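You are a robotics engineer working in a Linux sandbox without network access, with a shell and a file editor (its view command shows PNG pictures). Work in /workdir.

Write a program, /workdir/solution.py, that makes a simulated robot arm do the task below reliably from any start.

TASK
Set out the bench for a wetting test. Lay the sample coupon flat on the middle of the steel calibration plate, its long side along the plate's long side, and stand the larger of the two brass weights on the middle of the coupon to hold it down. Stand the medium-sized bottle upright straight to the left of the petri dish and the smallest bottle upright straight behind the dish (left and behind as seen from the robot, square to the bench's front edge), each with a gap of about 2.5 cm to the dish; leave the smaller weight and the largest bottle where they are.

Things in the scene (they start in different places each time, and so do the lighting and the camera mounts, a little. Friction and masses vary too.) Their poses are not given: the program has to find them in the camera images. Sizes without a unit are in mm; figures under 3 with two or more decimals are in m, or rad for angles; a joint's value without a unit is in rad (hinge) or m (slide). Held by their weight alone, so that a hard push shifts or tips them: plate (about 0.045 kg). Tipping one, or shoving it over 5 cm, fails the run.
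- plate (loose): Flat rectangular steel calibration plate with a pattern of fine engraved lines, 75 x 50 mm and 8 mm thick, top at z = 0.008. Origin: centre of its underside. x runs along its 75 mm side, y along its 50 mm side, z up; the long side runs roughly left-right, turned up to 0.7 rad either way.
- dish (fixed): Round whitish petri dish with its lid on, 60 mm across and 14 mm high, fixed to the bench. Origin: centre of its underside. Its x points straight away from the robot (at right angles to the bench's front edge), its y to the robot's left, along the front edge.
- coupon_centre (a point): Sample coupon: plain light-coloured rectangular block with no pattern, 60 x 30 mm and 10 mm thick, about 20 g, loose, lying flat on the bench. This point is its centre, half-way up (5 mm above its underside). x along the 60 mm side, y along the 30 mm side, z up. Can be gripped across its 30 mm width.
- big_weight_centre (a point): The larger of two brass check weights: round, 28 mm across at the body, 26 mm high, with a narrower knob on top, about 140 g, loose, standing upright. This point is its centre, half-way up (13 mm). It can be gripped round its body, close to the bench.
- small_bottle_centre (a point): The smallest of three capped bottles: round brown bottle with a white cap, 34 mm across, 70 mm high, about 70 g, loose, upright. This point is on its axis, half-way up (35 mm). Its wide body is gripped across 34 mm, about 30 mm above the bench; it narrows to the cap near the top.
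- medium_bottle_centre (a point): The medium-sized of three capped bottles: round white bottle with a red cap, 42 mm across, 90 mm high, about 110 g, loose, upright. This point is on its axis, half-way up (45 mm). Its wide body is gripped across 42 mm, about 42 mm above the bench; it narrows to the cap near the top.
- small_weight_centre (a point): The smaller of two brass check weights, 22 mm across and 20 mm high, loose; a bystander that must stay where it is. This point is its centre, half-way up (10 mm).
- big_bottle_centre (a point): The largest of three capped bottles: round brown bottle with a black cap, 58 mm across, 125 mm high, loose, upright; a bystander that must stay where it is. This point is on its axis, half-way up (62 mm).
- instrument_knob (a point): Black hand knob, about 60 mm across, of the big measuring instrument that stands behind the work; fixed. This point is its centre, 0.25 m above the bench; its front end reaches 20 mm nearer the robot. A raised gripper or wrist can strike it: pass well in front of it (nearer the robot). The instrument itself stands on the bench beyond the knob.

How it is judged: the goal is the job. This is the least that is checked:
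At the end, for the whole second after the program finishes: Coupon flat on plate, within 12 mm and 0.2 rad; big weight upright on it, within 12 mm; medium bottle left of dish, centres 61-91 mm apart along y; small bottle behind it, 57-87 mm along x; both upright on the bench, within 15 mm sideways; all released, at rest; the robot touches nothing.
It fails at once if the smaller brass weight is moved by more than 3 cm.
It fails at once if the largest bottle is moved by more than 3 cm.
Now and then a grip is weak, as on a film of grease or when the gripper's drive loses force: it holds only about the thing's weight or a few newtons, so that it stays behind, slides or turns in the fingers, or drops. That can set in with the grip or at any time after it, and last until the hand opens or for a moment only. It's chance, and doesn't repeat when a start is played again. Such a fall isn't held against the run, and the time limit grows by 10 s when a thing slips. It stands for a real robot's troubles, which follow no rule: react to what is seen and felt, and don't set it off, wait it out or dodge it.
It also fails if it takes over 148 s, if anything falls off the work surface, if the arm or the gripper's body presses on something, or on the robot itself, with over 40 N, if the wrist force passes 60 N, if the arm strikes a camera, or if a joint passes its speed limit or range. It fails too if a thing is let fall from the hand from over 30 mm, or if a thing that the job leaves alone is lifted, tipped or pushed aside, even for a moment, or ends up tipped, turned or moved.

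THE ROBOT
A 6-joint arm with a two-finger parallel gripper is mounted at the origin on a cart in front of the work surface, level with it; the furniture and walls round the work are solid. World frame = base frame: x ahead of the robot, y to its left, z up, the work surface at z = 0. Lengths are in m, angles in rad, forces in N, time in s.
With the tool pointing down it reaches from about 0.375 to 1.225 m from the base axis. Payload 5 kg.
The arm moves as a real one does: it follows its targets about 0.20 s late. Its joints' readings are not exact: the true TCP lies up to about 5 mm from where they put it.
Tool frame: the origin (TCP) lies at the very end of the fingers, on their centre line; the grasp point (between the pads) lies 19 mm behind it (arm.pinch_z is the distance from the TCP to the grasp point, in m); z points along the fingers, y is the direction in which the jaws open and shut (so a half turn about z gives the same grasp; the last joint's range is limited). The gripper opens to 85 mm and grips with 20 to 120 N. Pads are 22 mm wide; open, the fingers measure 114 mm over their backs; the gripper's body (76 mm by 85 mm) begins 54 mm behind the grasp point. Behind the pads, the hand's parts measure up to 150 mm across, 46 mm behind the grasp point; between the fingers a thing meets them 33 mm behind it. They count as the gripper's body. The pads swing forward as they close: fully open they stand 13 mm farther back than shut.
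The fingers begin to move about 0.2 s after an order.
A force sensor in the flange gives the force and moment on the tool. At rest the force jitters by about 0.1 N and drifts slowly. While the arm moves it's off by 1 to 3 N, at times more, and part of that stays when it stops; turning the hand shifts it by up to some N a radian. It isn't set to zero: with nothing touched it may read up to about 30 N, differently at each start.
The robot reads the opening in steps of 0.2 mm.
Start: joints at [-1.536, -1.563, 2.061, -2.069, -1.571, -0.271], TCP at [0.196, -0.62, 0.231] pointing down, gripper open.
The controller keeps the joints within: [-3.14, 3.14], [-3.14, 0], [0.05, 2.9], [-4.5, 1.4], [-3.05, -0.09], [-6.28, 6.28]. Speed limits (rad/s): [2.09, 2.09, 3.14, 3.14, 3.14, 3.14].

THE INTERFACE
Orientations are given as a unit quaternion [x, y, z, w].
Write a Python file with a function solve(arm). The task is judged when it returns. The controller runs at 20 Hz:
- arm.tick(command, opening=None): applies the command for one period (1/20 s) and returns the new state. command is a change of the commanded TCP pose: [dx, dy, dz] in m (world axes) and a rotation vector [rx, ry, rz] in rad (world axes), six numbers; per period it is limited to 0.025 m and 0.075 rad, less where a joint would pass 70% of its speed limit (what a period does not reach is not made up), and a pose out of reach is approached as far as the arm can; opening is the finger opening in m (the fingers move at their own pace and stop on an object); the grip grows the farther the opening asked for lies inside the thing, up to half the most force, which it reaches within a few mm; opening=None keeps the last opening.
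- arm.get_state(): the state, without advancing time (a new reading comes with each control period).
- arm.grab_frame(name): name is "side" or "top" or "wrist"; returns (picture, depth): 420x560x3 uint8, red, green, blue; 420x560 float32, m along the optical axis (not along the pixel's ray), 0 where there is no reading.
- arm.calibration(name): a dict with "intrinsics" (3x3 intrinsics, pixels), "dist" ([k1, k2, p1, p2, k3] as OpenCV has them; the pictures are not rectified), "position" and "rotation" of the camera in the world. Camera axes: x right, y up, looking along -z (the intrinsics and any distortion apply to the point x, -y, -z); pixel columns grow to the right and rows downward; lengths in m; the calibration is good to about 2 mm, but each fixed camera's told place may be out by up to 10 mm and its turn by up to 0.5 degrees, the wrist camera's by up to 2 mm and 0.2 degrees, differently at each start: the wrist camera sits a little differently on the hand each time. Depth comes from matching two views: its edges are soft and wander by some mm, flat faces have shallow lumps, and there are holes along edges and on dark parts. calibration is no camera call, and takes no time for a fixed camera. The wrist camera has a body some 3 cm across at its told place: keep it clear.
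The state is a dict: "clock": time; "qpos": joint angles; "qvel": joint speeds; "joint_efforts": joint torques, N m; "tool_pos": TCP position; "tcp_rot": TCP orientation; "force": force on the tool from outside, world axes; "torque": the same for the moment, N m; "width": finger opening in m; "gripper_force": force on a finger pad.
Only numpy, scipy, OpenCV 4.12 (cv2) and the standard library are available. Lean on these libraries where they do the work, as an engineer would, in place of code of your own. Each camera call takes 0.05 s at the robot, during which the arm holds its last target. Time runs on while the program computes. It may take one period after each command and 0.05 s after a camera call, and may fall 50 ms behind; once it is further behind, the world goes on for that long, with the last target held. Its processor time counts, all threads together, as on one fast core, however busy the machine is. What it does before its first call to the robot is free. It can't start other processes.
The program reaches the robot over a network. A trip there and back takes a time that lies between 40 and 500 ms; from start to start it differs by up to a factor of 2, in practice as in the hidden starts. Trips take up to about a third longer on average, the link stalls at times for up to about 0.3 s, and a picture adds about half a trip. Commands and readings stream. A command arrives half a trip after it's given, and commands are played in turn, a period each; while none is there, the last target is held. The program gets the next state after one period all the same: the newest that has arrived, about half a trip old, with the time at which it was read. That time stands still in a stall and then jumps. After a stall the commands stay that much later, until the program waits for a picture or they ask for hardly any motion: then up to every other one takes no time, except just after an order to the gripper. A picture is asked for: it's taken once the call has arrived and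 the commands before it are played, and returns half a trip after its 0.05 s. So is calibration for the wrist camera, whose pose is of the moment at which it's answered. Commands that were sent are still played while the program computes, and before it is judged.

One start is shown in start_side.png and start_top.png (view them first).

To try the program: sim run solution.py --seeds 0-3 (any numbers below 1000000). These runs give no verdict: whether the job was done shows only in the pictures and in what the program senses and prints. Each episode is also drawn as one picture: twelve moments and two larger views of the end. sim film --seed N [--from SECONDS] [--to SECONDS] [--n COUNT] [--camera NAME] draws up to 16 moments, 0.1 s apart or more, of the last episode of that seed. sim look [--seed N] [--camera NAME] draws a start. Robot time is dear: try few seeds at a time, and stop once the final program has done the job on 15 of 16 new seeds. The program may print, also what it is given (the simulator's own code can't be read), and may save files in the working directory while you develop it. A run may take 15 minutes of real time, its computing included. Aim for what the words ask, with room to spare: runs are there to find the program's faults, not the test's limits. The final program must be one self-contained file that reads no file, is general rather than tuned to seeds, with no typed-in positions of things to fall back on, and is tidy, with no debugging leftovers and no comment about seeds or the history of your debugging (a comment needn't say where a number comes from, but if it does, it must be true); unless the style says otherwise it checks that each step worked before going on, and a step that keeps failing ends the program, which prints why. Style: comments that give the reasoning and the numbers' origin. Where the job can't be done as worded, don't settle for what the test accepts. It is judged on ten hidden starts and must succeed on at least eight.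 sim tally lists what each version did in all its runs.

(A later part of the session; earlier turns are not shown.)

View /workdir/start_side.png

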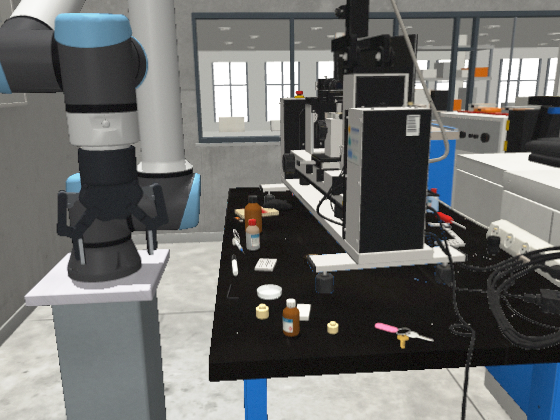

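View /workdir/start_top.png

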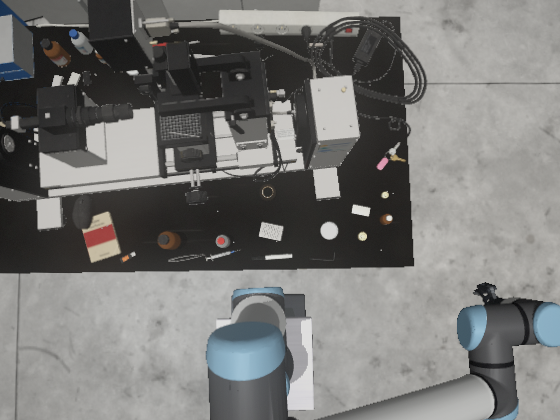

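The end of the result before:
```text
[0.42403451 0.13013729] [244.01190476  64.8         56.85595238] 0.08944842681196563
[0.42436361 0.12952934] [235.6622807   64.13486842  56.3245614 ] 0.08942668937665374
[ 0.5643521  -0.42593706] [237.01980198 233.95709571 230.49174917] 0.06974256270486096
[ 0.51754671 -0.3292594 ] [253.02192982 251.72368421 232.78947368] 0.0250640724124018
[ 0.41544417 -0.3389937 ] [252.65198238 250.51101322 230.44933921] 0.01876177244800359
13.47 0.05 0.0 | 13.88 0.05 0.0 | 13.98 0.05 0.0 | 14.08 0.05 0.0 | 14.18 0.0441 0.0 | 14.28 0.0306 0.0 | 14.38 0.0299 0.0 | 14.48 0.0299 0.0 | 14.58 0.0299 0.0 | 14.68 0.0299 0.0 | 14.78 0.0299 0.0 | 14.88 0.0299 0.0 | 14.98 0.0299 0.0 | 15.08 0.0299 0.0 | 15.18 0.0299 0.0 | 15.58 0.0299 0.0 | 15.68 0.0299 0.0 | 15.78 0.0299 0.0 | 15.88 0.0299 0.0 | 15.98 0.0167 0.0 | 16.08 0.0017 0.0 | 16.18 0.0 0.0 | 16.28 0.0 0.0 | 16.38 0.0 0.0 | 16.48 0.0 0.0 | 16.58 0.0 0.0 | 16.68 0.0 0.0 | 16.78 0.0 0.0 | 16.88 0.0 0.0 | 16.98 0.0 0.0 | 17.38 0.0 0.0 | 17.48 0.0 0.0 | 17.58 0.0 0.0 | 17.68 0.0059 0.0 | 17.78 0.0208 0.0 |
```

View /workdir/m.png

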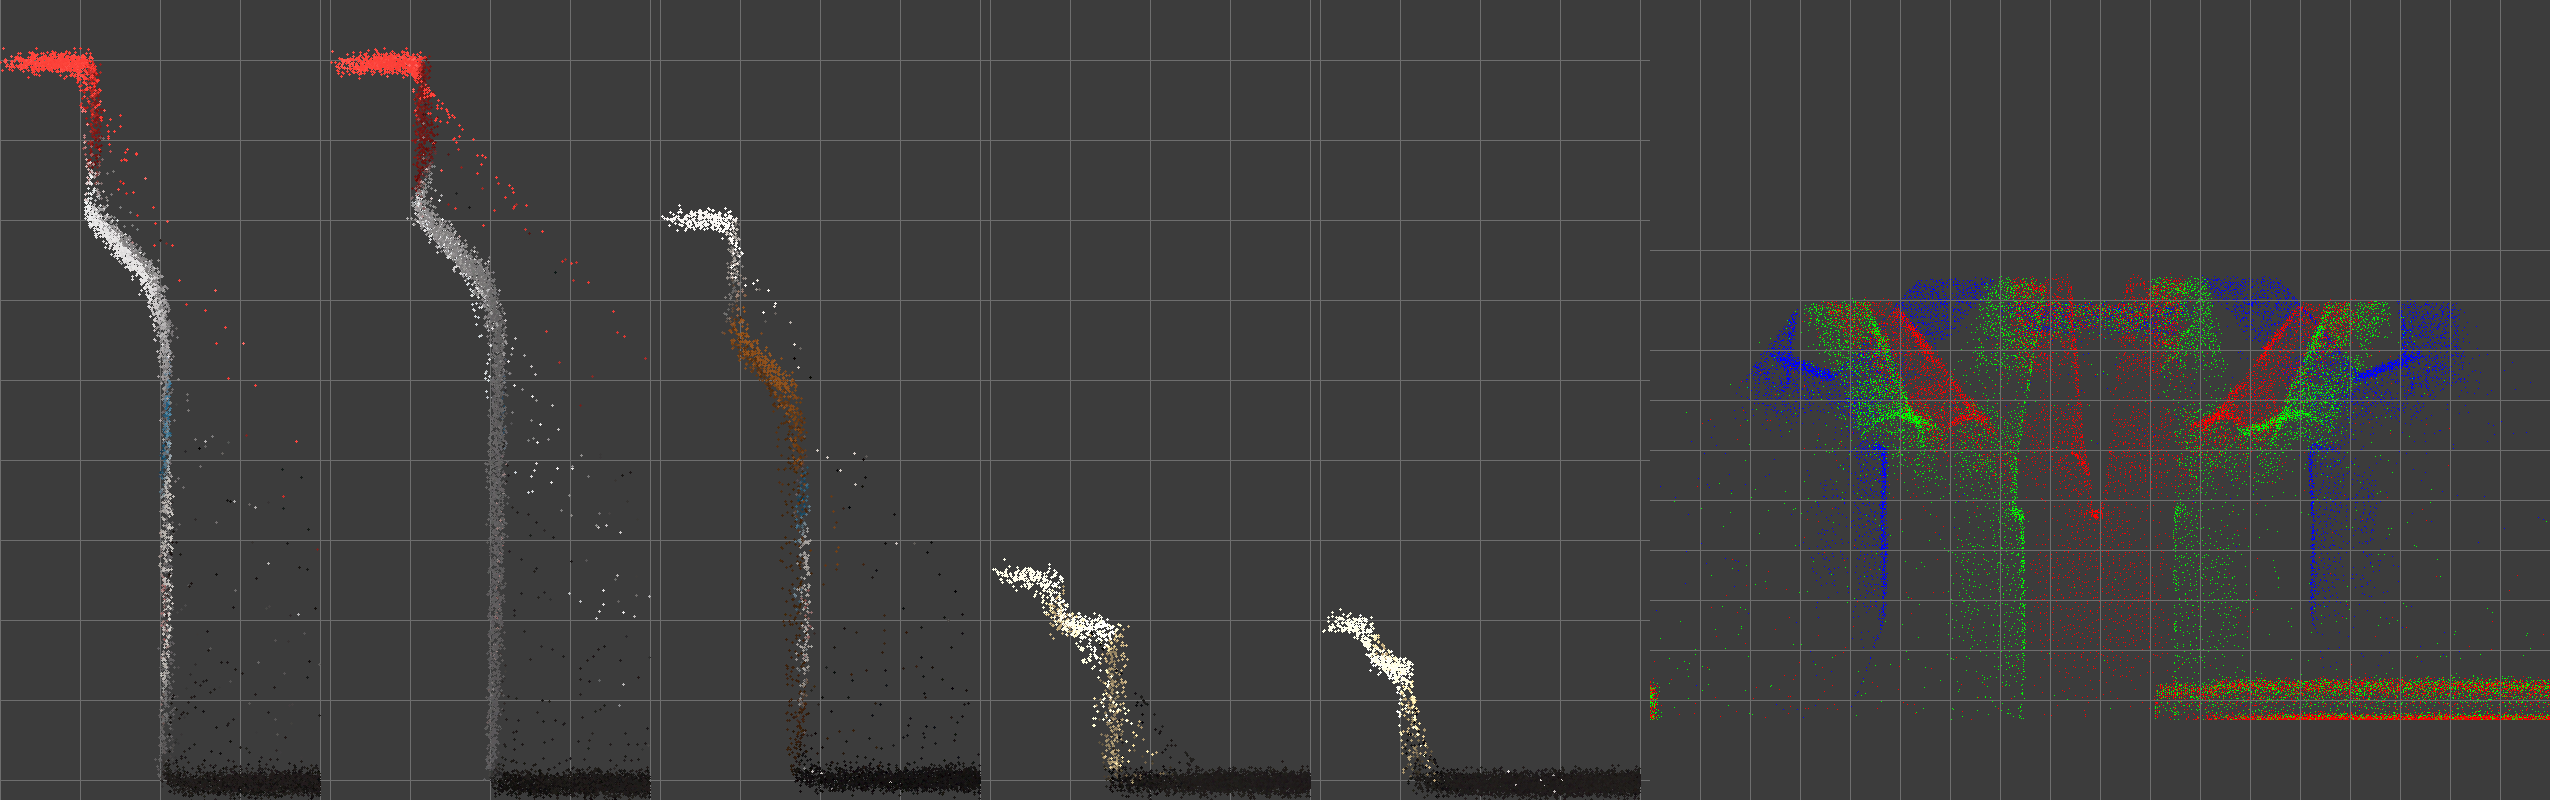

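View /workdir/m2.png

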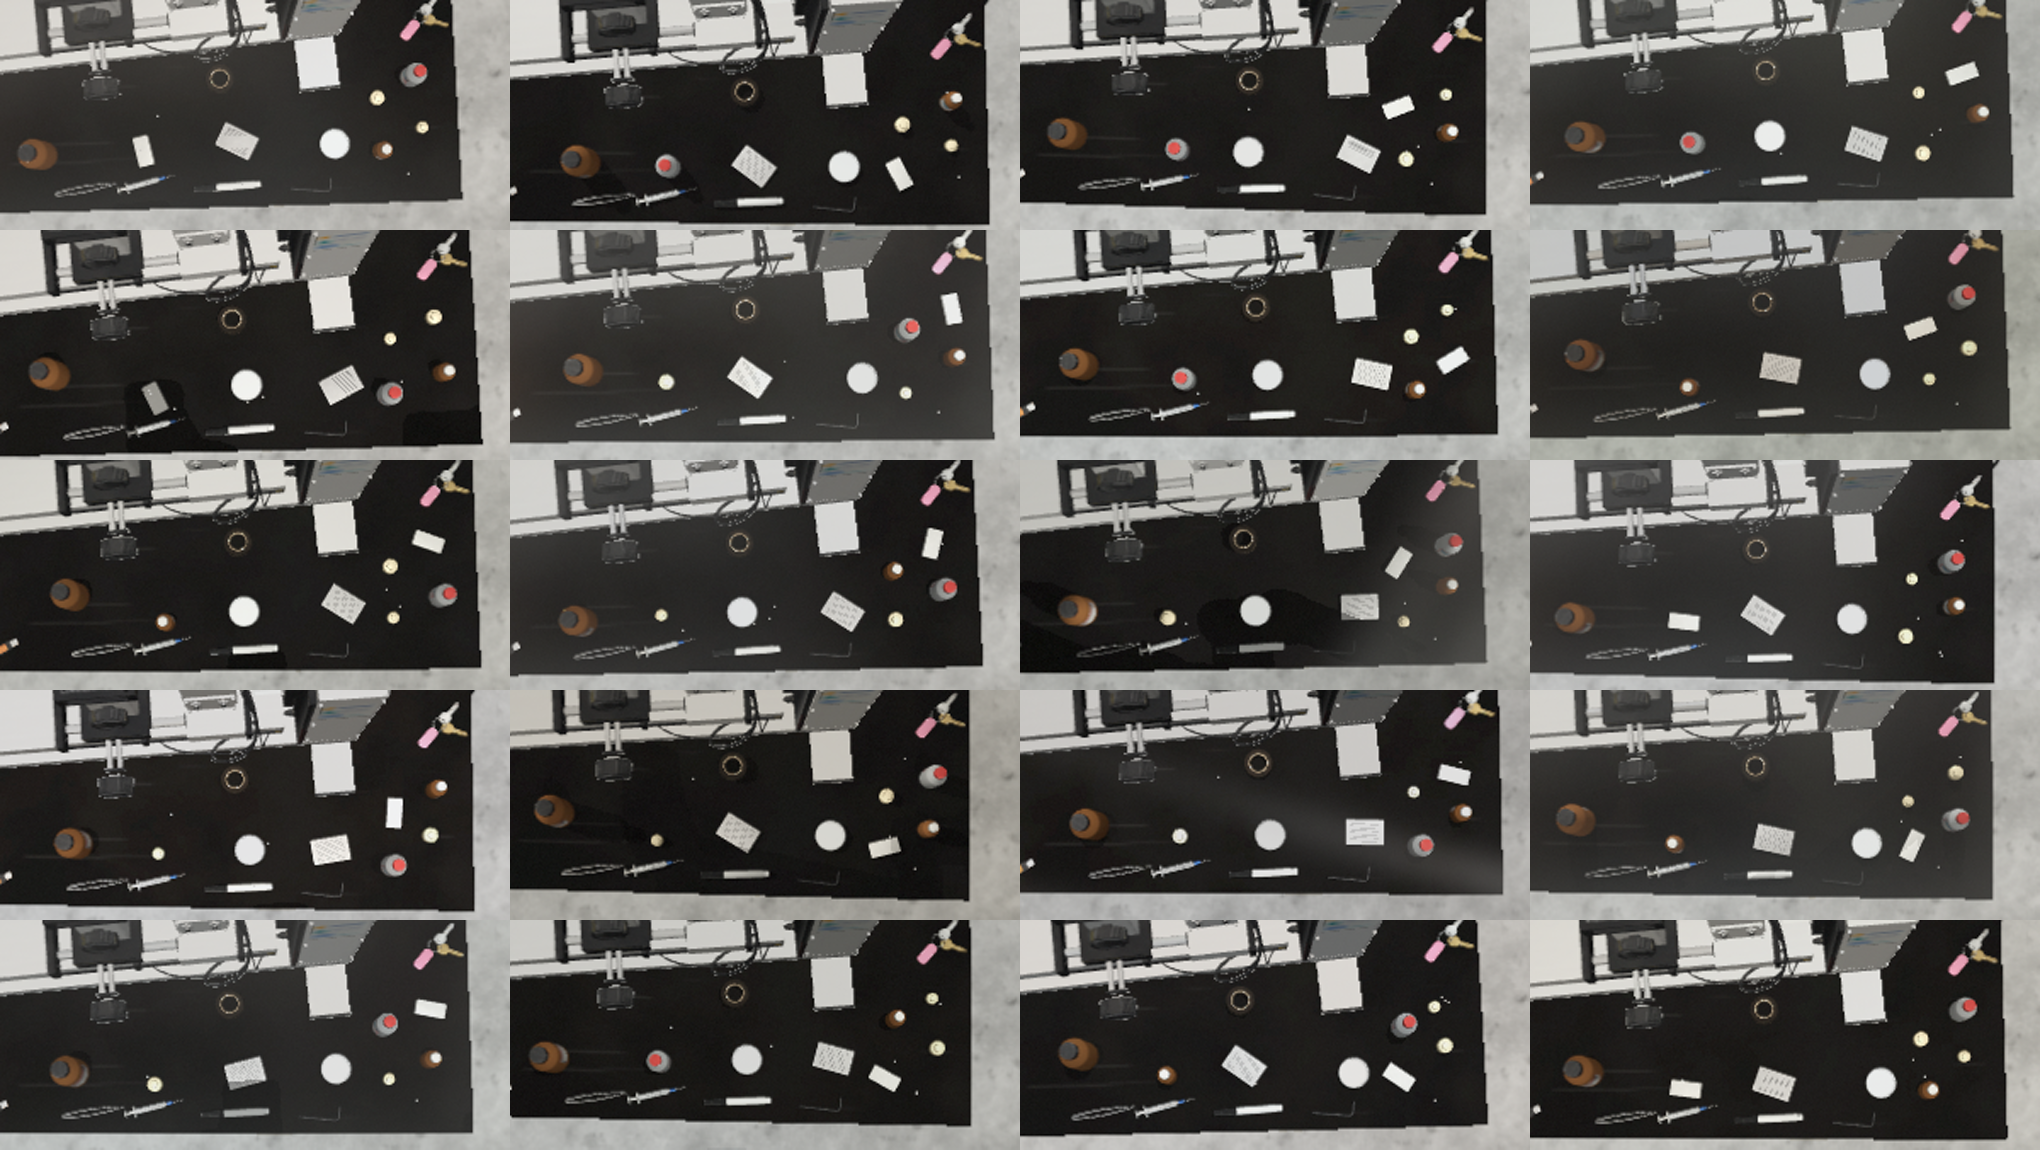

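```bash
cd /workdir; cat > solution.py <<'E'
"""Set out the bench for a wetting test.

The top camera maps the tall furniture. The wrist camera finds the things, by fitting their known
shapes to its depth picture (colour is not used for this: shadows and glare vary too much).
Grasps and routes are checked against a height map of the bench. The arm is so stiff that touching
the bench at 4 mm/s passes 60 N, so heights come from the camera, and force is only a guard.

Lengths are in m, and z is the height over the bench as the wrist camera sees it. A hand pose is
[x, y, z, yaw, lean] of the TCP. The hand's frame is the tool's turned over: z up the fingers, y
along the jaws, x towards the wrist camera; lean is a turn about y.
"""
from collections import namedtuple
from functools import cache
from itertools import permutations

import cv2
import numpy as np
from scipy import ndimage, sparse
from scipy.optimize import least_squares
from scipy.sparse.csgraph import dijkstra
from scipy.spatial.transform import Rotation

cv2.setNumThreads(1)  # all threads count as computing time

MM = 0.001
PERIOD = 0.05
FLIP = Rotation.from_euler("x", np.pi)  # hand frame <-> tool frame
HOME_YAW = -np.pi      # wrist camera on the robot's side, away from the instrument
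MAX_TURN = 2.4         # from HOME_YAW; keeps the last joint within its range
MIN_RADIUS = 0.385     # of the wrist from the base axis: the stated 0.375 and a margin
HAND_LENGTH = 0.32     # from the TCP to the centre of the wrist, roughly

BOTTLE_GAP = 25 * MM   # from the task
JAW_PLAY = 14 * MM     # opening beyond a thing's width: 7 mm a side for about 3 mm of error
SQUEEZE = 6 * MM       # opening asked for inside a thing; full grip comes within a few mm
CARRY_GAP = 8 * MM     # under a carried thing: low, so that a fall does little harm
RELEASE_GAP = 1.2 * MM  # under a thing when it is let go: about twice the depth error
SURVEY_HEIGHT = 0.21   # from here the wrist camera sees a strip 0.3 m deep
MARGINS = np.array([15, 10, 7.5, 5, 2.5]) * MM  # sideways clearances that are tried
FREE_SPEED, CARRY_SPEED, DOWN_SPEED, NEAR_SPEED = 0.30, 0.13, 0.12, 0.035
TURN_SPEED = 1.2       # rad/s; the controller allows 1.5
BUMP_FORCE = 12.0      # N; motion alone shifts the reading by about 3
MAX_TRIES = 5          # for each thing

Pose = namedtuple("Pose", "pos rot")  # of a thing: the centre of its underside
Grasp = namedtuple("Grasp", "pick place held clearance")


class Failure(Exception):
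    """The job cannot go on."""


class Retry(Exception):
    """This try has gone wrong; look again and start it anew."""


def upright(x, y, z=0.0, yaw=0.0):
    return Pose(np.array([x, y, z], float), Rotation.from_euler("z", yaw))


def to_world(pose, points):
    return pose.rot.apply(points) + pose.pos


def to_local(pose, points):
    return pose.rot.apply(points - pose.pos, inverse=True)


def heading(pose, axis=0):
    direction = pose.rot.as_matrix()[:, axis]
    return np.arctan2(direction[1], direction[0])


def tilt(pose):
    return np.arccos(np.clip(pose.rot.as_matrix()[2, 2], -1, 1))


def hand_rotation(hand):
    return Rotation.from_euler("ZY", np.asarray(hand)[..., 3:5])


def hand_frame(hand):
    return Pose(np.array(hand[:3]), hand_rotation(hand))


def at_height(hand, z):
    return np.r_[hand[:2], z, hand[3:]]


def disc(radius):
    return cv2.getStructuringElement(cv2.MORPH_ELLIPSE, (2 * radius + 1,) * 2)


def grown(mask, radius):
    return cv2.dilate(mask.astype(np.uint8), disc(radius)) > 0


def blobs(mask, least):
    """The connected parts of a mask that have at least so many pixels, largest first."""
    _, labels, stats, _ = cv2.connectedComponentsWithStats(mask.astype(np.uint8))
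    areas = stats[1:, cv2.CC_STAT_AREA]
    return [labels == i + 1 for i in np.argsort(-areas) if areas[i] >= least]


def slab(x0, x1, y0, y1, z, step):
    """A level rectangle filled with points."""
    xs = np.linspace(x0, x1, int(np.ceil((x1 - x0) / step)) + 1)
    ys = np.linspace(y0, y1, int(np.ceil((y1 - y0) / step)) + 1)
    return np.array([(x, y, z) for x in xs for y in ys])


def ring(radius, z, count):
    angles = np.linspace(0, 2 * np.pi, count, endpoint=False)
    return np.c_[radius * np.cos(angles), radius * np.sin(angles), np.full(count, z)]


# ---------------------------------------------------------------- shapes

class Block:
    is_round = False

    def __init__(self, size_mm, grip_mm=0):
        self.size = np.array(size_mm) * MM
        length, self.width, self.height = self.size
        self.top = (length, self.width)
        self.grip = grip_mm * MM
        self.outline = np.vstack([slab(-length / 2, length / 2, -self.width / 2, self.width / 2,
                                       z, 10 * MM) for z in (0, self.height)])

    def distance(self, points):
        """Signed distance from the surface, for points in the shape's own frame."""
        beyond = abs(points - [0, 0, self.height / 2]) - self.size / 2
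        return np.linalg.norm(np.maximum(beyond, 0), axis=1) + np.minimum(beyond.max(axis=1), 0)


class Round:
    is_round = True

    def __init__(self, wall_mm, grip_mm=0):
        """wall_mm: the (radius, height) corners of the wall, from the bottom up."""
        self.wall = np.array(wall_mm) * MM
        self.width, self.height = 2 * self.wall[0, 0], self.wall[-1, 1]
        self.top = (2 * self.wall[-1, 0],) * 2
        self.grip = grip_mm * MM
        self.profile = np.vstack([(0, 0), self.wall, (0, self.height)])
        self.outline = np.vstack([ring(r, z, 12) for r, z in self.wall] + [(0, 0, 0)])

    def distance(self, points):
        """Signed distance from the surface, for points in the shape's own frame."""
        r, z = np.hypot(points[:, 0], points[:, 1]), points[:, 2]
        edges = np.diff(self.profile, axis=0)
        dr, dz = r[:, None] - self.profile[:-1, 0], z[:, None] - self.profile[:-1, 1]
        along = np.clip((dr * edges[:, 0] + dz * edges[:, 1]) / (edges ** 2).sum(axis=1), 0, 1)
        gap = np.hypot(dr - along * edges[:, 0], dz - along * edges[:, 1]).min(axis=1)
        inside = r < np.interp(z, self.wall[:, 1], self.wall[:, 0], left=0, right=0)
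        return np.where(inside, -gap, gap)


# Overall sizes are the task's; shoulders, caps and knobs were measured with the wrist camera.
# grip_mm is the fingertips' height over the thing's underside. For low things it allows for the
# wrist camera's 2 mm mounting error. For bottles it puts the cap 50 mm behind the tips, just
# short of the hand's inner parts (19 + 33 mm).
SHAPES = {
    "plate": Block((75, 50, 8)),
    "dish": Round([(30, 0), (30, 14)]),
    "coupon": Block((60, 30, 10), grip_mm=3.2),
    "big weight": Round([(14, 0), (14, 19.4), (8, 19.5), (8, 26)], grip_mm=4),
    "small weight": Round([(11, 0), (11, 14.9), (6.3, 15), (6.3, 20)]),
    "medium bottle": Round([(21, 0), (21, 58), (19, 63), (11.5, 70.5), (11.5, 90)], grip_mm=40),
    "small bottle": Round([(17, 0), (17, 46), (15.5, 50), (9.3, 55.5), (9.3, 70)], grip_mm=20),
}
JOBS = ("coupon", "big weight", "medium bottle", "small bottle")


@cache
def hand_points(opening):
    """Points on the undersides of the hand's parts, from the stated sizes and wrist pictures."""
    half = opening / 2
    knuckle = 0.053 + opening / 4  # 75 mm when wide open
    parts = []
    for low, high in ((half, half + 0.015), (-half - 0.015, -half)):
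        parts.append(slab(-0.012, 0.012, low, high, 0, 6 * MM))             # fingers
    parts += [slab(-0.018, 0.018, -half - 0.03, half + 0.03, 0.033, 12 * MM),  # links
              slab(-0.02, 0.02, -knuckle, knuckle, 0.046, 12 * MM),         # knuckles
              ring(0.045, 0.07, 24), ring(0.03, 0.07, 12),                  # body
              slab(0.045, 0.102, -0.028, 0.012, 0.122, 14 * MM),            # camera
              ring(0.05, 0.18, 24), ring(0.065, 0.27, 24), ring(0.065, 0.38, 12)]  # wrist
    return np.vstack(parts)


# ---------------------------------------------------------------- seeing

class Camera:
    def __init__(self, calibration):
        self.pose = Pose(np.array(calibration["position"]),
                         Rotation.from_quat(calibration["rotation"]))
        self.focal = calibration["intrinsics"][0][0]
        pixels = np.mgrid[:420, :560][::-1].reshape(2, -1).T.astype(np.float32)
        flat = cv2.undistortPoints(pixels[:, None], np.array(calibration["intrinsics"]),
                                   np.array(calibration["dist"]))[:, 0]
        self.rays = np.c_[flat[:, 0], -flat[:, 1], -np.ones(len(flat))].astype(np.float32)

    def points(self, depth, pose):
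        """The depth picture as 420 x 560 points, for a camera at this pose."""
        points = (self.rays * depth.reshape(-1, 1)) @ pose.rot.as_matrix().T.astype(np.float32)
        return (points + pose.pos.astype(np.float32)).reshape(420, 560, 3)


class View:
    """One wrist picture as points, levelled so that the bench lies at z = 0."""

    def __init__(self, camera, mount, depth, hand):
        """mount: the camera in the hand's frame; hand: that frame as the joints put it."""
        depth = cv2.medianBlur(depth, 3)  # fills single missing pixels
        eye = Pose(to_world(hand, mount.pos), hand.rot * mount.rot)
        self.points = camera.points(depth, eye)
        self.focal = camera.focal
        # Soft edges hang false points between a thing and what lies behind it.
        square = np.ones((3, 3), np.uint8)
        step = cv2.dilate(depth, square) - cv2.erode(np.where(depth > 0, depth, 9), square)
        self.valid = (depth > 0) & (step < 10 * MM)
        local = camera.points(depth, mount)
        self.own = (depth > 0) & (local[..., 2] > -5 * MM) & (depth < 0.18) \
            & (abs(local[..., 0]) < 0.03)  # the hand itself, and what it holds
        self.clear = self.valid & ~grown(self.own, 4)

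        sample = self.points[::5, ::5][self.clear[::5, ::5]]
        sample = sample[abs(sample[:, 2]) < 12 * MM]
        if len(sample) < 300:
            raise Failure("the wrist camera does not see the bench")
        basis = np.c_[sample[:, :2], np.ones(len(sample))]
        plane = np.array([0, 0, np.percentile(sample[:, 2], 35)])
        for band in (3 * MM, 2 * MM, 2 * MM):
            flat = abs(sample[:, 2] - basis @ plane) < band
            plane = np.linalg.lstsq(basis[flat], sample[flat, 2], rcond=None)[0]
        self.points[..., 2] -= self.points[..., :2] @ plane[:2] + plane[2]
        self.z = self.points[..., 2]
        self.bench = hand.pos[:2] @ plane[:2] + plane[2]  # under the TCP, as the joints put it
        self.hand = Pose(hand.pos - [0, 0, self.bench], hand.rot)
        self.eye = eye.pos - [0, 0, self.bench]

    def pixel_size(self, point):
        return np.linalg.norm(point - self.eye) / self.focal

    def around(self, shape, pose, reach, among):
        """The mask of those points that lie within reach of a shape."""
        corners = to_world(pose, shape.outline)
        low, high = corners.min(axis=0) - reach, corners.max(axis=0) + reach
        mask = among & (cv2.inRange(self.points, tuple(low), tuple(high)) > 0)
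        if mask.any():
            mask[mask] = shape.distance(to_local(pose, self.points[mask])) < reach
        return mask


def fit(shape, points, pose, free):
    """Fit a shape to points. free lists which of x, y, z and the turns about them may change.

    Returns the pose and the share of the points that lie on the shape."""
    points = points[::max(1, len(points) // 500)].astype(float)
    middle = to_world(pose, [0, 0, shape.height / 2])

    def moved(values):
        change = np.zeros(6)
        change[free] = values
        turn = Rotation.from_rotvec(change[3:] / 30)  # scaled to mm at a 30 mm lever
        return Pose(middle + change[:3] * MM + turn.apply(pose.pos - middle), turn * pose.rot)

    def misfit(values):
        return shape.distance(to_local(moved(values), points)) / MM

    best = least_squares(misfit, np.zeros(len(free)), loss="soft_l1", max_nfev=20,
                         ftol=1e-3, xtol=1e-3)
    return moved(best.x), np.mean(abs(best.fun) < 2.0)  # twice the depth noise


def confirm(view, shape, guess):
    """The pose of a thing that stands upright near the guess, at its height, or None."""
    base = guess.pos[2]
    among = view.clear & (view.z > base + 3 * MM) & (view.z < base + shape.height + 3 * MM)
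    top_pixels = np.prod(shape.top) / view.pixel_size(guess.pos + [0, 0, shape.height]) ** 2
    pose = guess
    for reach in (8 * MM, 5 * MM):
        points = view.points[view.around(shape, pose, reach, among)]
        if np.sum(points[:, 2] > base + shape.height - 2.5 * MM) < 0.25 * top_pixels:
            return None
        pose, share = fit(shape, points, pose, [0, 1] if shape.is_round else [0, 1, 5])
    return pose if share > 0.8 else None


def find_upright(view, shape, base=0.0):
    """Look for a top face of the right size at the right height, and confirm the whole shape."""
    height = base + shape.height
    band = (view.clear & (abs(view.z - height) < 3 * MM)).astype(np.uint8)
    pixels = shape.top[1] / view.pixel_size(np.r_[view.hand.pos[:2], height])
    # The opening removes walls that cross this height, and thin clutter that touches the thing.
    band = cv2.morphologyEx(band, cv2.MORPH_CLOSE, disc(1)) & view.clear
    band = cv2.morphologyEx(band, cv2.MORPH_OPEN, disc(int(np.clip(pixels / 5, 1, 6))))
    for blob in blobs(band, 0.3 * pixels ** 2):
        centre, size, angle = cv2.minAreaRect(view.points[blob][:, :2] / MM)
        if abs(np.sort(size)[::-1] * MM - shape.top).max() < 6 * MM:
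            yaw = np.radians(angle + (90 if size[0] < size[1] else 0))
            pose = confirm(view, shape, upright(*np.array(centre) * MM, base, yaw))
            if pose:
                return pose
    return None


def find_fallen(view, shape, ground):
    """Fit a thing, lying any way, to whatever stands out from the map of everything else."""
    news = view.clear & (view.z > ground.under(view.points, 2.5 * MM) + 3.5 * MM) & (view.z < 0.11)
    news = cv2.morphologyEx(news.astype(np.uint8), cv2.MORPH_OPEN, disc(2))
    best, best_share = None, 0.75
    for blob in blobs(news, 250)[:2]:
        points = view.points[blob]
        centre, size, angle = cv2.minAreaRect(points[:, :2] / MM)
        if not 0.5 < max(size) * MM / max(shape.top[0], shape.width, shape.height) < 1.4 \
                and not 0.7 < max(size) * MM / shape.width < 1.4:
            continue
        yaw = np.radians(angle + (90 if size[0] < size[1] else 0))
        turns = [Rotation.from_euler("z", yaw)]
        if shape.is_round:
            quarters = (0, 2) if shape.height > 1.5 * shape.width else range(4)
            turns += [Rotation.from_euler("ZY", [yaw + q * np.pi / 2, np.pi / 2]) for q in quarters]
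        else:
            turns.append(Rotation.from_euler("ZX", [yaw, np.pi / 2]))
        for turn in turns:
            corners = turn.apply(shape.outline)
            pos = np.r_[np.array(centre) * MM - turn.apply([0, 0, shape.height / 2])[:2],
                        np.percentile(points[:, 2], 97) - corners[:, 2].max()]
            pose, share = fit(shape, points, Pose(pos, turn), list(range(6)))
            if share > best_share and to_world(pose, shape.outline)[:, 2].min() > -3 * MM:
                best, best_share = pose, share
    return best


def find_held(view, shape, width, expected, ground):
    """The pose of a thing in the hand's frame, or None if it is not there."""
    near = view.valid & (np.linalg.norm(view.points - view.hand.pos, axis=2) < 0.085)
    points = view.points[near]
    points = to_local(view.hand, points[points[:, 2] > ground.under(points, 0) + 3.5 * MM])
    points = points[(abs(points[:, 1]) < width / 2 - 3 * MM) & (points[:, 2] < 0.056)]
    if len(points) < 300:
        return None
    best, best_share = None, 0.7
    for drop, turn in ((0, 0), (10 * MM, 0), (5 * MM, 0.6), (5 * MM, -0.6)):
        swing = Rotation.from_euler("y", turn)
        guess = Pose(swing.apply(expected.pos) - [0, 0, drop], swing * expected.rot)
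        # The pads keep it square to the jaws, so it can turn only about y.
        pose, share = fit(shape, points, guess, [0, 1, 2, 4] if shape.is_round else [0, 2, 4])
        if share > best_share:
            best, best_share = pose, share
        if share > 0.85:
            break
    return best


# ---------------------------------------------------------------- the map

class HeightMap:
    """The height of whatever stands on each spot within the arm's working range."""
    CELL = 2.5 * MM
    CORNER = np.array([0.15, -0.85])
    SIZE = (280, 600)

    def __init__(self, heights=None):
        self.heights = np.zeros(self.SIZE, np.float32) if heights is None else heights
        self.widened = {}

    @classmethod
    def cells(cls, points):
        index = np.rint((points[..., :2] - cls.CORNER) / cls.CELL).astype(np.int32)
        return np.clip(index[..., 0], 0, cls.SIZE[0] - 1), np.clip(index[..., 1], 0, cls.SIZE[1] - 1)

    @classmethod
    def of_points(cls, points):
        result = cls()
        np.maximum.at(result.heights, cls.cells(points), points[:, 2])
        result.heights = cv2.morphologyEx(result.heights, cv2.MORPH_CLOSE, disc(2))
        return result

    def with_things(self, poses):
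        heights = self.heights.copy()
        for name, pose in poses.items():
            corners = to_world(pose, SHAPES[name].outline)
            rows, columns = self.cells(corners)
            layer = np.zeros_like(heights)
            cv2.fillConvexPoly(layer, cv2.convexHull(np.c_[columns, rows]), corners[:, 2].max())
            np.maximum(heights, layer, out=heights)
        return HeightMap(heights)

    def under(self, points, margin):
        """The greatest height within a sideways margin of each point."""
        radius = int(round(margin / self.CELL))
        if radius not in self.widened:
            self.widened[radius] = cv2.dilate(self.heights, disc(radius))
        return self.widened[radius][self.cells(points)]

    def lowest(self, hands, body, margin):
        """For each hand pose, the TCP height at which the body's points would touch down."""
        hands = np.atleast_2d(hands)
        points = body.astype(np.float32) @ hand_rotation(hands).inv().as_matrix().astype(np.float32)
        points[..., :2] += hands[:, None, :2]
        return (self.under(points, margin) - points[..., 2]).max(axis=1)

    def clearance(self, hands, body):
        """For each hand pose, the widest of MARGINS that it keeps, or 0."""
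        hands = np.atleast_2d(hands)
        fits = [self.lowest(hands, body, margin) < hands[:, 2] - 1.5 * MM for margin in MARGINS]
        return (np.array(fits) * MARGINS[:, None]).max(axis=0) * within_reach(hands)


def within_reach(hands):
    wrist = hands[:, :3] + hand_rotation(hands).apply([0, 0, HAND_LENGTH])
    return (np.hypot(wrist[:, 0], wrist[:, 1]) > MIN_RADIUS) & (abs(hands[:, 3] - HOME_YAW) < MAX_TURN)


def plan_route(ground, body, start, end, floor, edges=None):
    """The hand poses from start to end that keep lowest, though not below floor, and their cost.

    With edges (the bench's front x and right y) the route also keeps away from those."""
    step, border = 10 * MM, 0.13
    low, high = np.minimum(start[:2], end[:2]) - border, np.maximum(start[:2], end[:2]) + border
    grid = np.mgrid[low[0]:high[0]:step, low[1]:high[1]:step]
    spots = grid.reshape(2, -1).T
    gone, left = (np.linalg.norm(spots - pose[:2], axis=1) for pose in (start, end))

    def turned(xy, share):
        return np.c_[xy, np.zeros(len(xy)), start[3:] + share[:, None] * (end[3:] - start[3:])]

    hands = turned(spots, gone / (gone + left + 1e-9))
    rise = np.maximum(ground.lowest(hands, body, MARGINS[1]) + CARRY_GAP - floor, 0)
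    # Any climb costs as much as a long way round; the blur centres the route in a gap.
    toll = 1 + 3 * (rise > 3 * MM) + rise / (5 * MM) + 100 * ~within_reach(hands)
    if edges is not None:
        toll += 10 * (spots < edges + 0.045).any(axis=1)
    toll = toll.reshape(grid.shape[1:])
    toll = (toll + ndimage.gaussian_filter(toll, 1.2)).ravel() / 2
    node = np.arange(len(spots)).reshape(grid.shape[1:])
    pairs = ((node[1:], node[:-1]), (node[:, 1:], node[:, :-1]),
             (node[1:, 1:], node[:-1, :-1]), (node[1:, :-1], node[:-1, 1:]))
    a, b = (np.concatenate([pair[side].ravel() for pair in pairs]) for side in (0, 1))
    costs = np.linalg.norm(spots[a] - spots[b], axis=1) * (toll[a] + toll[b]) / 2
    graph = sparse.csr_matrix((costs, (a, b)), shape=(len(spots),) * 2)
    total, towards_end = dijkstra(graph, False, left.argmin(), return_predecessors=True)
    nodes = [gone.argmin()]
    while towards_end[nodes[-1]] >= 0:
        nodes.append(towards_end[nodes[-1]])

    corners = np.vstack([start[:2], spots[nodes[1:-1]], end[:2]])
    for _ in range(4):  # round off the grid's steps
        corners[1:-1] = (corners[:-2] + 2 * corners[1:-1] + corners[2:]) / 4
    run = np.r_[0, np.cumsum(np.linalg.norm(np.diff(corners, axis=0), axis=1) + 1e-9)]
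    count = int(max(run[-1] / (4 * MM), abs(end[3:] - start[3:]).max() / 0.04)) + 2
    share = np.linspace(0, 1, count)
    route = turned(np.column_stack([np.interp(share * run[-1], run, c) for c in corners.T]), share)
    for margin in MARGINS[1:]:  # better pass the instrument closely than climb over it
        needed = np.maximum(ground.lowest(route, body, margin) + CARRY_GAP, floor)
        if needed.max() < SURVEY_HEIGHT + 0.01:
            break
    else:
        raise Failure("there is no clear route for the hand")
    # Climb early and come down late, 6 mm for each 4 mm step: the lagging arm cuts corners.
    apart = abs(np.arange(count)[:, None] - np.arange(count))
    route[:, 2] = (needed - 6 * MM * np.maximum(apart - 3, 0)).max(axis=1)
    return route, total[nodes[0]]


# ---------------------------------------------------------------- moving

class Robot:
    def __init__(self, arm):
        self.arm = arm
        self.state = arm.get_state()
        self.bench = 0.0  # the bench's z under the TCP, as the joints put it
        self.target = self.reading()
        self.camera = Camera(arm.calibration("wrist"))
        hand = hand_frame(self.target)
        self.mount = Pose(to_local(hand, self.camera.pose.pos), hand.rot.inv() * self.camera.pose.rot)

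    def reading(self):
        """The hand pose as the joints put it."""
        yaw, lean, _ = (Rotation.from_quat(self.state["tcp_rot"]) * FLIP).as_euler("ZYX")
        return np.r_[self.state["tool_pos"], (yaw - HOME_YAW + np.pi) % (2 * np.pi) - np.pi + HOME_YAW, lean]

    @property
    def pose(self):
        """The commanded hand pose, with z over the bench."""
        return self.target - [0, 0, self.bench, 0, 0]

    def hold(self, ticks=1, opening=None):
        for _ in range(ticks):
            self.state = self.arm.tick(np.zeros(6), opening)

    def step(self, pose):
        target = pose + [0, 0, self.bench, 0, 0]
        turn = hand_rotation(target) * hand_rotation(self.target).inv()
        self.state = self.arm.tick(np.r_[target[:3] - self.target[:3], turn.as_rotvec()])
        self.target = target

    def follow(self, poses, speed, stop=None, turn_speed=TURN_SPEED):
        """Move through the poses. Brakes as soon as stop() holds, and backs off from a bump."""
        poses = np.vstack([self.pose, poses])
        limits = [speed] * 3 + [turn_speed] * 2
        times = np.r_[0, np.cumsum(np.linalg.norm(np.diff(poses, axis=0) / limits, axis=1) + 1e-9)]
        if times[-1] < 0.002:
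            return
        ease = 5  # ticks of averaging, for a gentle start and stop
        ticks = np.arange(1 - ease, times[-1] / PERIOD + ease) * PERIOD
        track = np.column_stack([np.convolve(np.interp(ticks, times, axis), np.ones(ease) / ease, "valid")
                                 for axis in poses.T])
        forces = [self.state["force"]]
        for i, pose in enumerate(track):
            self.step(pose)
            forces.append(self.state["force"])
            # Against the reading of a second ago, since its zero wanders as the hand turns.
            if np.linalg.norm(forces[-1] - forces[-21:][0]) > BUMP_FORCE:
                for back in track[max(i - 14, 0):i][::-1]:
                    self.step(back)
                raise Retry("the hand bumped into something")
            if stop and stop():
                return

    def move(self, pose, speed):
        self.follow([pose], speed)

    def settle(self):
        """Wait for the arm to arrive. What the controller cut short is then made up."""
        for _ in range(3):
            for _ in range(25):
                error = abs(self.reading() - self.target)
                if error[:3].max() < 0.7 * MM and error[3:].max() < 0.005:
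                    return
                self.hold()
            if abs(self.state["qvel"]).max() < 0.005:
                wanted, self.target = self.pose, self.reading()
                self.move(wanted, NEAR_SPEED)
        raise Failure("the arm does not reach its target")

    def look(self):
        self.hold(6)  # covers the arm's 0.2 s lag; the picture is taken after these are played
        for _ in range(2):
            _, depth = self.arm.grab_frame("wrist")
            self.hold()
            if abs(self.reading() - self.target)[:3].max() < 0.7 * MM:
                break
            self.settle()
        view = View(self.camera, self.mount, depth, hand_frame(self.target))
        self.bench = view.bench
        return view

    def set_jaws(self, opening):
        """Order an opening; wait until the fingers are there or have stopped on something."""
        closing = opening < self.state["width"]
        widths = []
        for _ in range(50):
            self.hold(1, opening)
            widths.append(self.state["width"])
            pressing = closing and self.state["gripper_force"] > 2
            if abs(widths[-1] - opening) < 1 * MM \
                    or (pressing and len(widths) > 4 and np.ptp(widths[-4:]) < 0.5 * MM):
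                break
        return widths[-1]


# ---------------------------------------------------------------- the job

class Job:
    def __init__(self, arm):
        self.arm = arm
        self.robot = Robot(arm)
        self.poses = {}
        self.opening = 0.085
        self.fixed = self.edges = self.stations = None

    def say(self, text):
        print(f"{self.robot.state['clock']:6.1f} s  {text}")

    def ground(self, without=None, poses=None):
        poses = poses or self.poses
        return self.fixed.with_things({n: p for n, p in poses.items() if n != without})

    # ---- getting to know the bench

    def survey(self):
        """Map the tall things from above, then go along the bench until all things are found."""
        top = Camera(self.arm.calibration("top"))
        frames = [self.arm.grab_frame("top") for _ in range(2)]  # two, to fill each other's holes
        points = np.vstack([top.points(depth, top.pose)[depth > 0] for _, depth in frames])
        bench = points[(abs(points[:, 2]) < 0.03) & (points[:, 0] > 0.22)]  # beyond the cart
        front = np.percentile(bench[:, 0], 0.5)
        self.edges = np.array([front, np.percentile(bench[bench[:, 0] < front + 0.3, 1], 0.5)])
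        tall = points[(points[:, 2] > 0.04) & (points[:, :2] > self.edges - 0.01).all(axis=1)]
        self.fixed = HeightMap.of_points(tall)

        # Each station lies as far over the bench as the instrument allows; the wide margin
        # covers the top camera's error of up to 20 mm.
        self.stations = []
        for y in self.edges[1] + 0.09 + 0.17 * np.arange(5):
            hands = np.array([[x, y, SURVEY_HEIGHT, HOME_YAW, 0] for x in front + np.arange(0.19, 0, -0.01)])
            free = self.fixed.lowest(hands, hand_points(self.opening), 0.035) < SURVEY_HEIGHT - 0.02
            self.stations += list(hands[free & within_reach(hands)][:1])
        views = []
        for station in self.stations:
            self.travel(station)
            views.append(self.robot.look())
            for name in SHAPES.keys() - self.poses.keys():
                if pose := find_upright(views[-1], SHAPES[name]):
                    self.poses[name] = pose
            if len(self.poses) == len(SHAPES):
                break
        else:
            raise Failure(f"could not find: {', '.join(SHAPES.keys() - self.poses.keys())}")

        tall[:, :2] += self.top_camera_error(top, frames[0][0])
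        for pose in self.poses.values():  # the things move, so they are kept out of the fixed map
            tall = tall[np.linalg.norm(tall[:, :2] - pose.pos[:2], axis=1) > 0.035]
        clutter = [tall]
        for view in views:
            raised = view.clear & (view.z > 3.5 * MM) & (view.z < 0.13)
            known = np.any([view.around(SHAPES[n], p, 3 * MM, raised) for n, p in self.poses.items()], axis=0)
            rest = (raised & ~grown(known, 4)).astype(np.uint8)
            clutter.append(view.points[cv2.morphologyEx(rest, cv2.MORPH_OPEN, disc(1)) > 0])
        self.fixed = HeightMap.of_points(np.vstack(clutter))
        for name, pose in self.poses.items():
            self.say(f"{name} at {pose.pos[:2].round(3)}")

    def top_camera_error(self, top, picture):
        """The shift that puts the dish, bright on the black bench, where the wrist camera saw it."""
        rays = top.pose.rot.apply(top.rays)
        spots = top.pose.pos + rays * ((SHAPES["dish"].height - top.pose.pos[2]) / rays[:, 2:])
        offsets = (self.poses["dish"].pos - spots)[:, :2].reshape(420, 560, 2)
        near = np.linalg.norm(offsets, axis=2) < 0.06
        grey = picture.mean(axis=2)
        dark, bright = np.percentile(grey[near], [25, 95])
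        dish = blobs(near & (grey > dark + 0.3 * (bright - dark)), 100)
        if not dish:
            raise Failure("the top camera does not see the dish")
        return offsets[dish[0]].mean(axis=0)

    def locate(self, name, view):
        """Update a thing's pose from a picture; False if it is not to be seen there."""
        shape, last = SHAPES[name], self.poses[name]
        pose = None
        if tilt(last) == 0:
            pose = find_upright(view, shape, last.pos[2]) or confirm(view, shape, last)
        if not pose and name in JOBS:
            pose = find_fallen(view, shape, self.ground(without=name))
            if pose and tilt(pose) < 0.12:  # it stands on the bench, the plate or the coupon
                levels = np.cumsum([0, SHAPES["plate"].height, SHAPES["coupon"].height])
                level = levels[abs(levels - pose.pos[2]).argmin()]
                pose = confirm(view, shape, upright(*pose.pos[:2], level, heading(pose))) or pose
        if pose:
            self.poses[name] = pose
        return pose is not None

    def search(self, name):
        """Find a thing that has got away: from straight above, then from the nearest stations."""
        here = self.robot.pose
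        others = sorted(self.stations, key=lambda station: np.linalg.norm(station[:2] - here[:2]))
        for station in [None] + others:
            if station is None:
                self.rise(0.13)
            else:
                self.travel(station)
            view = self.robot.look()
            self.refresh(view, without=name)
            if self.locate(name, view):
                return
        raise Failure(f"the {name} is nowhere to be seen")

    def refresh(self, view, without=None):
        """Follow small shifts of the things near the hand."""
        for name, pose in self.poses.items():
            if name != without and tilt(pose) == 0 and np.linalg.norm((pose.pos - view.hand.pos)[:2]) < 0.1:
                self.poses[name] = confirm(view, SHAPES[name], pose) or pose

    # ---- planning

    def goal(self, name, poses):
        if name in ("coupon", "big weight"):
            below = "plate" if name == "coupon" else "coupon"
            return Pose(poses[below].pos + [0, 0, SHAPES[below].height], poses[below].rot)
        apart = SHAPES["dish"].width / 2 + BOTTLE_GAP + SHAPES[name].width / 2
        x, y, _ = poses["dish"].pos
        return upright(x, y + apart) if name == "medium bottle" else upright(x + apart, y)

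    def errors(self, name):
        """A thing's distance from its goal, and the angle of the coupon's long side to it."""
        pose, goal = self.poses[name], self.goal(name, self.poses)
        turn = 0 if SHAPES[name].is_round else (heading(pose) - heading(goal) + np.pi / 2) % np.pi - np.pi / 2
        return np.linalg.norm(pose.pos - goal.pos), abs(turn)

    def in_place(self, name):
        distance, turn = self.errors(name)
        return tilt(self.poses[name]) == 0 and distance < 5 * MM and turn < 0.08

    @staticmethod
    def hands_for(shape, pose, held):
        """The hand poses that put a thing, held so, at this pose."""
        if shape.is_round and tilt(pose) < 0.12:
            yaws = HOME_YAW + np.radians(np.arange(-120, 121, 15))
        else:
            yaws = heading(pose, 2 if shape.is_round else 0) + np.pi * np.arange(-3, 2)
            yaws = yaws[abs(yaws - HOME_YAW) < MAX_TURN]
        axis, inside = pose.rot.apply([0, 0, 1]), held.rot.apply([0, 0, 1])
        leans = np.arctan2(axis[0] * np.cos(yaws) + axis[1] * np.sin(yaws), axis[2]) \
            - np.arctan2(inside[0], inside[2])
        hands = np.c_[np.zeros((len(yaws), 3)), yaws, leans]
        hands[:, :3] = pose.pos - hand_rotation(hands).apply(held.pos)
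        return hands

    def plan_grasp(self, name, poses, goal, ground):
        """The pair of hand poses, to pick and to place, that has the most room."""
        shape = SHAPES[name]
        body = hand_points(shape.width + JAW_PLAY)
        held = upright(0, 0, -shape.grip)
        picks, places = (self.hands_for(shape, pose, held) for pose in (poses[name], goal))
        room = np.minimum.outer(ground.clearance(picks, body), ground.clearance(places, body))
        # Between equals, turn little and keep the camera towards the robot.
        effort = abs(np.subtract.outer(picks[:, 3], places[:, 3])) \
            + np.add.outer(abs(picks[:, 3] - HOME_YAW), abs(places[:, 3] - HOME_YAW)) / 2
        i, j = np.unravel_index(np.argmax(np.sqrt(room / MM) - 0.3 * effort), room.shape)
        return Grasp(picks[i], places[j], held, room[i, j])

    def carry_route(self, name, held, start, end, ground):
        load = to_world(held, SHAPES[name].outline)
        body = np.vstack([hand_points(SHAPES[name].width), load])
        floor = CARRY_GAP - min(hand_rotation(hand).apply(body)[:, 2].min() for hand in (start, end))
        return plan_route(ground, body, start, end, floor, self.edges)

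    def plan_order(self):
        """The order with the roomiest grasps and the lowest routes: moved things block others."""
        @cache
        def cost(name, before):
            poses = dict(self.poses)
            for moved in JOBS:
                if moved in before:
                    poses[moved] = self.goal(moved, poses)
            ground = self.ground(name, poses)
            grasp = self.plan_grasp(name, poses, self.goal(name, poses), ground)
            if grasp.clearance == 0:
                return 1000
            return 0.015 / grasp.clearance + self.carry_route(name, grasp.held, grasp.pick, grasp.place, ground)[1]

        orders = [o for o in permutations(JOBS) if o.index("coupon") < o.index("big weight")]
        return min(orders, key=lambda o: sum(cost(n, frozenset(o[:i])) for i, n in enumerate(o)))

    # ---- handling

    def rise(self, z):
        if z > self.robot.pose[2]:
            self.robot.move(at_height(self.robot.pose, z), FREE_SPEED)

    def travel(self, hand):
        """Take the empty hand over everything to a pose, or to above it if that is too low."""
        start = self.robot.pose
        route, _ = plan_route(self.ground(), hand_points(self.opening), start, hand, min(start[2], hand[2]))
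        route[:, 2] = np.maximum(route[:, 2] + 10 * MM * (route[:, 2] > min(start[2], hand[2]) + MM),
                                 np.linspace(start[2], hand[2], len(route)))
        self.rise(route[0, 2])
        self.robot.follow(route, FREE_SPEED)

    def hover_height(self, name):
        """Clear of a thing, and high enough for the camera to see it past the fingers."""
        return max(0.10, to_world(self.poses[name], SHAPES[name].outline)[:, 2].max() + 0.035)

    def pick(self, name, goal):
        robot, shape = self.robot, SHAPES[name]
        for _ in range(3):
            grasp = self.plan_grasp(name, self.poses, goal, self.ground(name))
            if grasp.clearance == 0:
                raise Retry(f"there is no room for the hand at the {name} or at its place")
            self.travel(at_height(grasp.pick, self.hover_height(name)))
            self.opening = shape.width + JAW_PLAY
            robot.hold(1, self.opening)
            view = robot.look()
            if not self.locate(name, view):
                raise Retry(f"the {name} is not where it was")
            hands = self.hands_for(shape, self.poses[name], grasp.held)
            pick = hands[abs(hands[:, 3] - grasp.pick[3]).argmin()]
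            if np.linalg.norm(pick[:3] - grasp.pick[:3]) < 5 * MM and abs(pick - grasp.pick)[3:].max() < 0.1:
                break
        else:
            raise Retry(f"the {name} does not lie still")
        robot.set_jaws(self.opening)
        robot.follow([at_height(pick, robot.pose[2] - 10 * MM), at_height(pick, pick[2] + 12 * MM)], DOWN_SPEED)
        robot.move(pick, NEAR_SPEED)
        robot.settle()
        width = robot.set_jaws(shape.width - SQUEEZE)
        if abs(width - shape.width) > 3 * MM:
            raise Retry(f"the fingers closed to {width / MM:.0f} mm on the {name}")
        return grasp._replace(pick=pick)

    def check_hold(self, name, expected, ground):
        """Look at the thing in the hand. Returns its pose there, and whether it has slipped."""
        robot, shape = self.robot, SHAPES[name]
        view = robot.look()
        self.refresh(view, without=name)
        width = robot.state["width"]
        held = find_held(view, shape, width, expected, ground)
        if not held or width < shape.width - SQUEEZE + 1 * MM:
            raise Retry(f"the {name} has slipped out of the fingers")
        shift = np.linalg.norm((held.pos - expected.pos)[[0, 2]])
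        turn = (held.rot * expected.rot.inv()).magnitude()
        print("   held", held.pos.round(4), held.rot.as_rotvec().round(3), width, robot.state["gripper_force"], round(view.bench, 4))
        if turn < 0.05:  # no more than the fit's noise
            held = Pose(held.pos + (held.rot.apply([0, 0, shape.height]) - expected.rot.apply([0, 0, shape.height])) / 2, expected.rot)
        slipped = shift > 3.5 * MM or turn > 0.1
        if slipped:
            self.say(f"the {name} has slid {shift / MM:.0f} mm and turned {turn:.2f} rad in the fingers")
        return held, slipped

    def set_down(self, name, held, hand):
        """Lower a thing to just above what it is to stand on, where the hand pose puts it."""
        robot, shape = self.robot, SHAPES[name]
        hand = at_height(hand, hand[2] + RELEASE_GAP)
        robot.follow([at_height(hand, max(robot.pose[2], hand[2])), at_height(hand, min(robot.pose[2], hand[2] + CARRY_GAP))], DOWN_SPEED / 2, turn_speed=0.5)
        robot.move(hand, NEAR_SPEED / 2)
        robot.settle()

    def let_go(self, name):
        self.robot.set_jaws(self.opening)

    def transfer(self, name):
        robot, shape = self.robot, SHAPES[name]
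        grasp = self.pick(name, self.goal(name, self.poses))
        ground = self.ground(without=name)
        width = robot.state["width"]

        def place_for(held):
            hands = self.hands_for(shape, self.goal(name, self.poses), held)
            return hands[abs(hands[:, 3] - grasp.place[3]).argmin()]

        robot.move(at_height(grasp.pick, grasp.pick[2] + CARRY_GAP), NEAR_SPEED)
        held, slipped = self.check_hold(name, grasp.held, ground)
        if slipped:
            raise Retry(f"the grip on the {name} is weak")
        for _ in range(3):
            route, _ = self.carry_route(name, held, robot.pose, place_for(held), ground)
            self.say(f"carry {name}: room {grasp.clearance} yaw {grasp.pick[3]:.2f} {grasp.place[3]:.2f} z {route[:, 2].min():.3f} {route[:, 2].max():.3f}")
            robot.move(route[0], DOWN_SPEED)
            robot.follow(route, CARRY_SPEED, stop=lambda: abs(robot.state["width"] - width) > 1.5 * MM, turn_speed=0.9)
            if robot.pose[2] > place_for(held)[2] + 2 * CARRY_GAP and np.allclose(robot.pose, route[-1]):
                robot.move(at_height(robot.pose, place_for(held)[2] + 2 * CARRY_GAP), DOWN_SPEED)
            held, slipped = self.check_hold(name, held, ground)
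            width = robot.state["width"]
            if np.linalg.norm(robot.pose[:2] - route[-1, :2]) < 1 * MM:
                break
        else:
            raise Retry(f"the {name} keeps slipping")
        self.set_down(name, held, place_for(held))
        self.let_go(name)
        self.poses[name] = self.goal(name, self.poses)
        self.rise(self.hover_height(name))
        view = robot.look()
        self.refresh(view, without=name)
        if not self.locate(name, view):
            raise Retry(f"the {name} is not where it was put")

    def run(self):
        self.survey()
        order = self.plan_order()
        self.say(f"order: {', '.join(order)}")
        tries = dict.fromkeys(JOBS, 0)
        while name := next((n for n in order if not self.in_place(n)), None):
            tries[name] += 1
            if tries[name] > MAX_TRIES:
                raise Failure(f"the {name} is not in place after {MAX_TRIES} tries")
            try:
                self.transfer(name)
                distance, turn = self.errors(name)
                self.say(f"{name} put down {distance / MM:.1f} mm and {turn:.2f} rad from its place")
            except Retry as trouble:
                self.say(str(trouble))
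                self.let_go(name)
                self.search(name)
        self.say("the bench is set out")


def solve(arm):
    job = Job(arm)
    try:
        job.run()
    except (Failure, Retry) as trouble:
        job.say(f"giving up: {trouble}")
E
cat > off.py <<'E'
import pickle,time
from solution import *
o=pickle.load(open('d/p1.pkl','rb'))
for (im,d),c,s in o['w'][:6]:
    cam=Camera(c); hand=Pose(s['tool_pos'],Rotation.from_quat(s['tcp_rot'])*FLIP)
    mount=Pose(to_local(hand,cam.pose.pos),hand.rot.inv()*cam.pose.rot)
    t=time.process_time(); v=View(cam,mount,d,hand); t1=time.process_time()
    r={n:find_upright(v,sh) for n,sh in SHAPES.items()}
    print(round(t1-t,3),round(time.process_time()-t1,3),round(v.bench,4),{n:((p.pos[:2]*1000).round(1).tolist(),round(float(heading(p)),3)) for n,p in r.items() if p})
E
python3 off.py
```

```text
0.047 0.209 -0.0 {'dish': ([436.3, -227.1], 1.259), 'coupon': ([475.5, -428.1], 2.919), 'big weight': ([516.5, -328.1], 1.563), 'small weight': ([415.2, -338.5], 0.826), 'small bottle': ([564.4, -425.1], 3.099)}
0.032 0.16 -0.0004 {'dish': ([435.5, -227.7], 1.073), 'coupon': ([475.0, -429.3], 2.936), 'big weight': ([516.3, -328.4], 3.139), 'small weight': ([414.9, -339.7], 3.118)}
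0.034 0.174 -0.0004 {'plate': ([429.4, -50.0], 1.009), 'dish': ([434.6, -228.9], 2.19), 'big weight': ([515.3, -329.5], 0.556), 'small weight': ([414.8, -340.1], 1.603)}
0.034 0.125 -0.0005 {'plate': ([428.6, -50.4], 1.012), 'medium bottle': ([424.6, 129.4], 0.92)}
0.047 0.125 -0.0004 {'plate': ([427.6, -51.4], 1.022), 'medium bottle': ([424.0, 129.6], 3.091)}
0.034 0.048 -0.0004 {}
```

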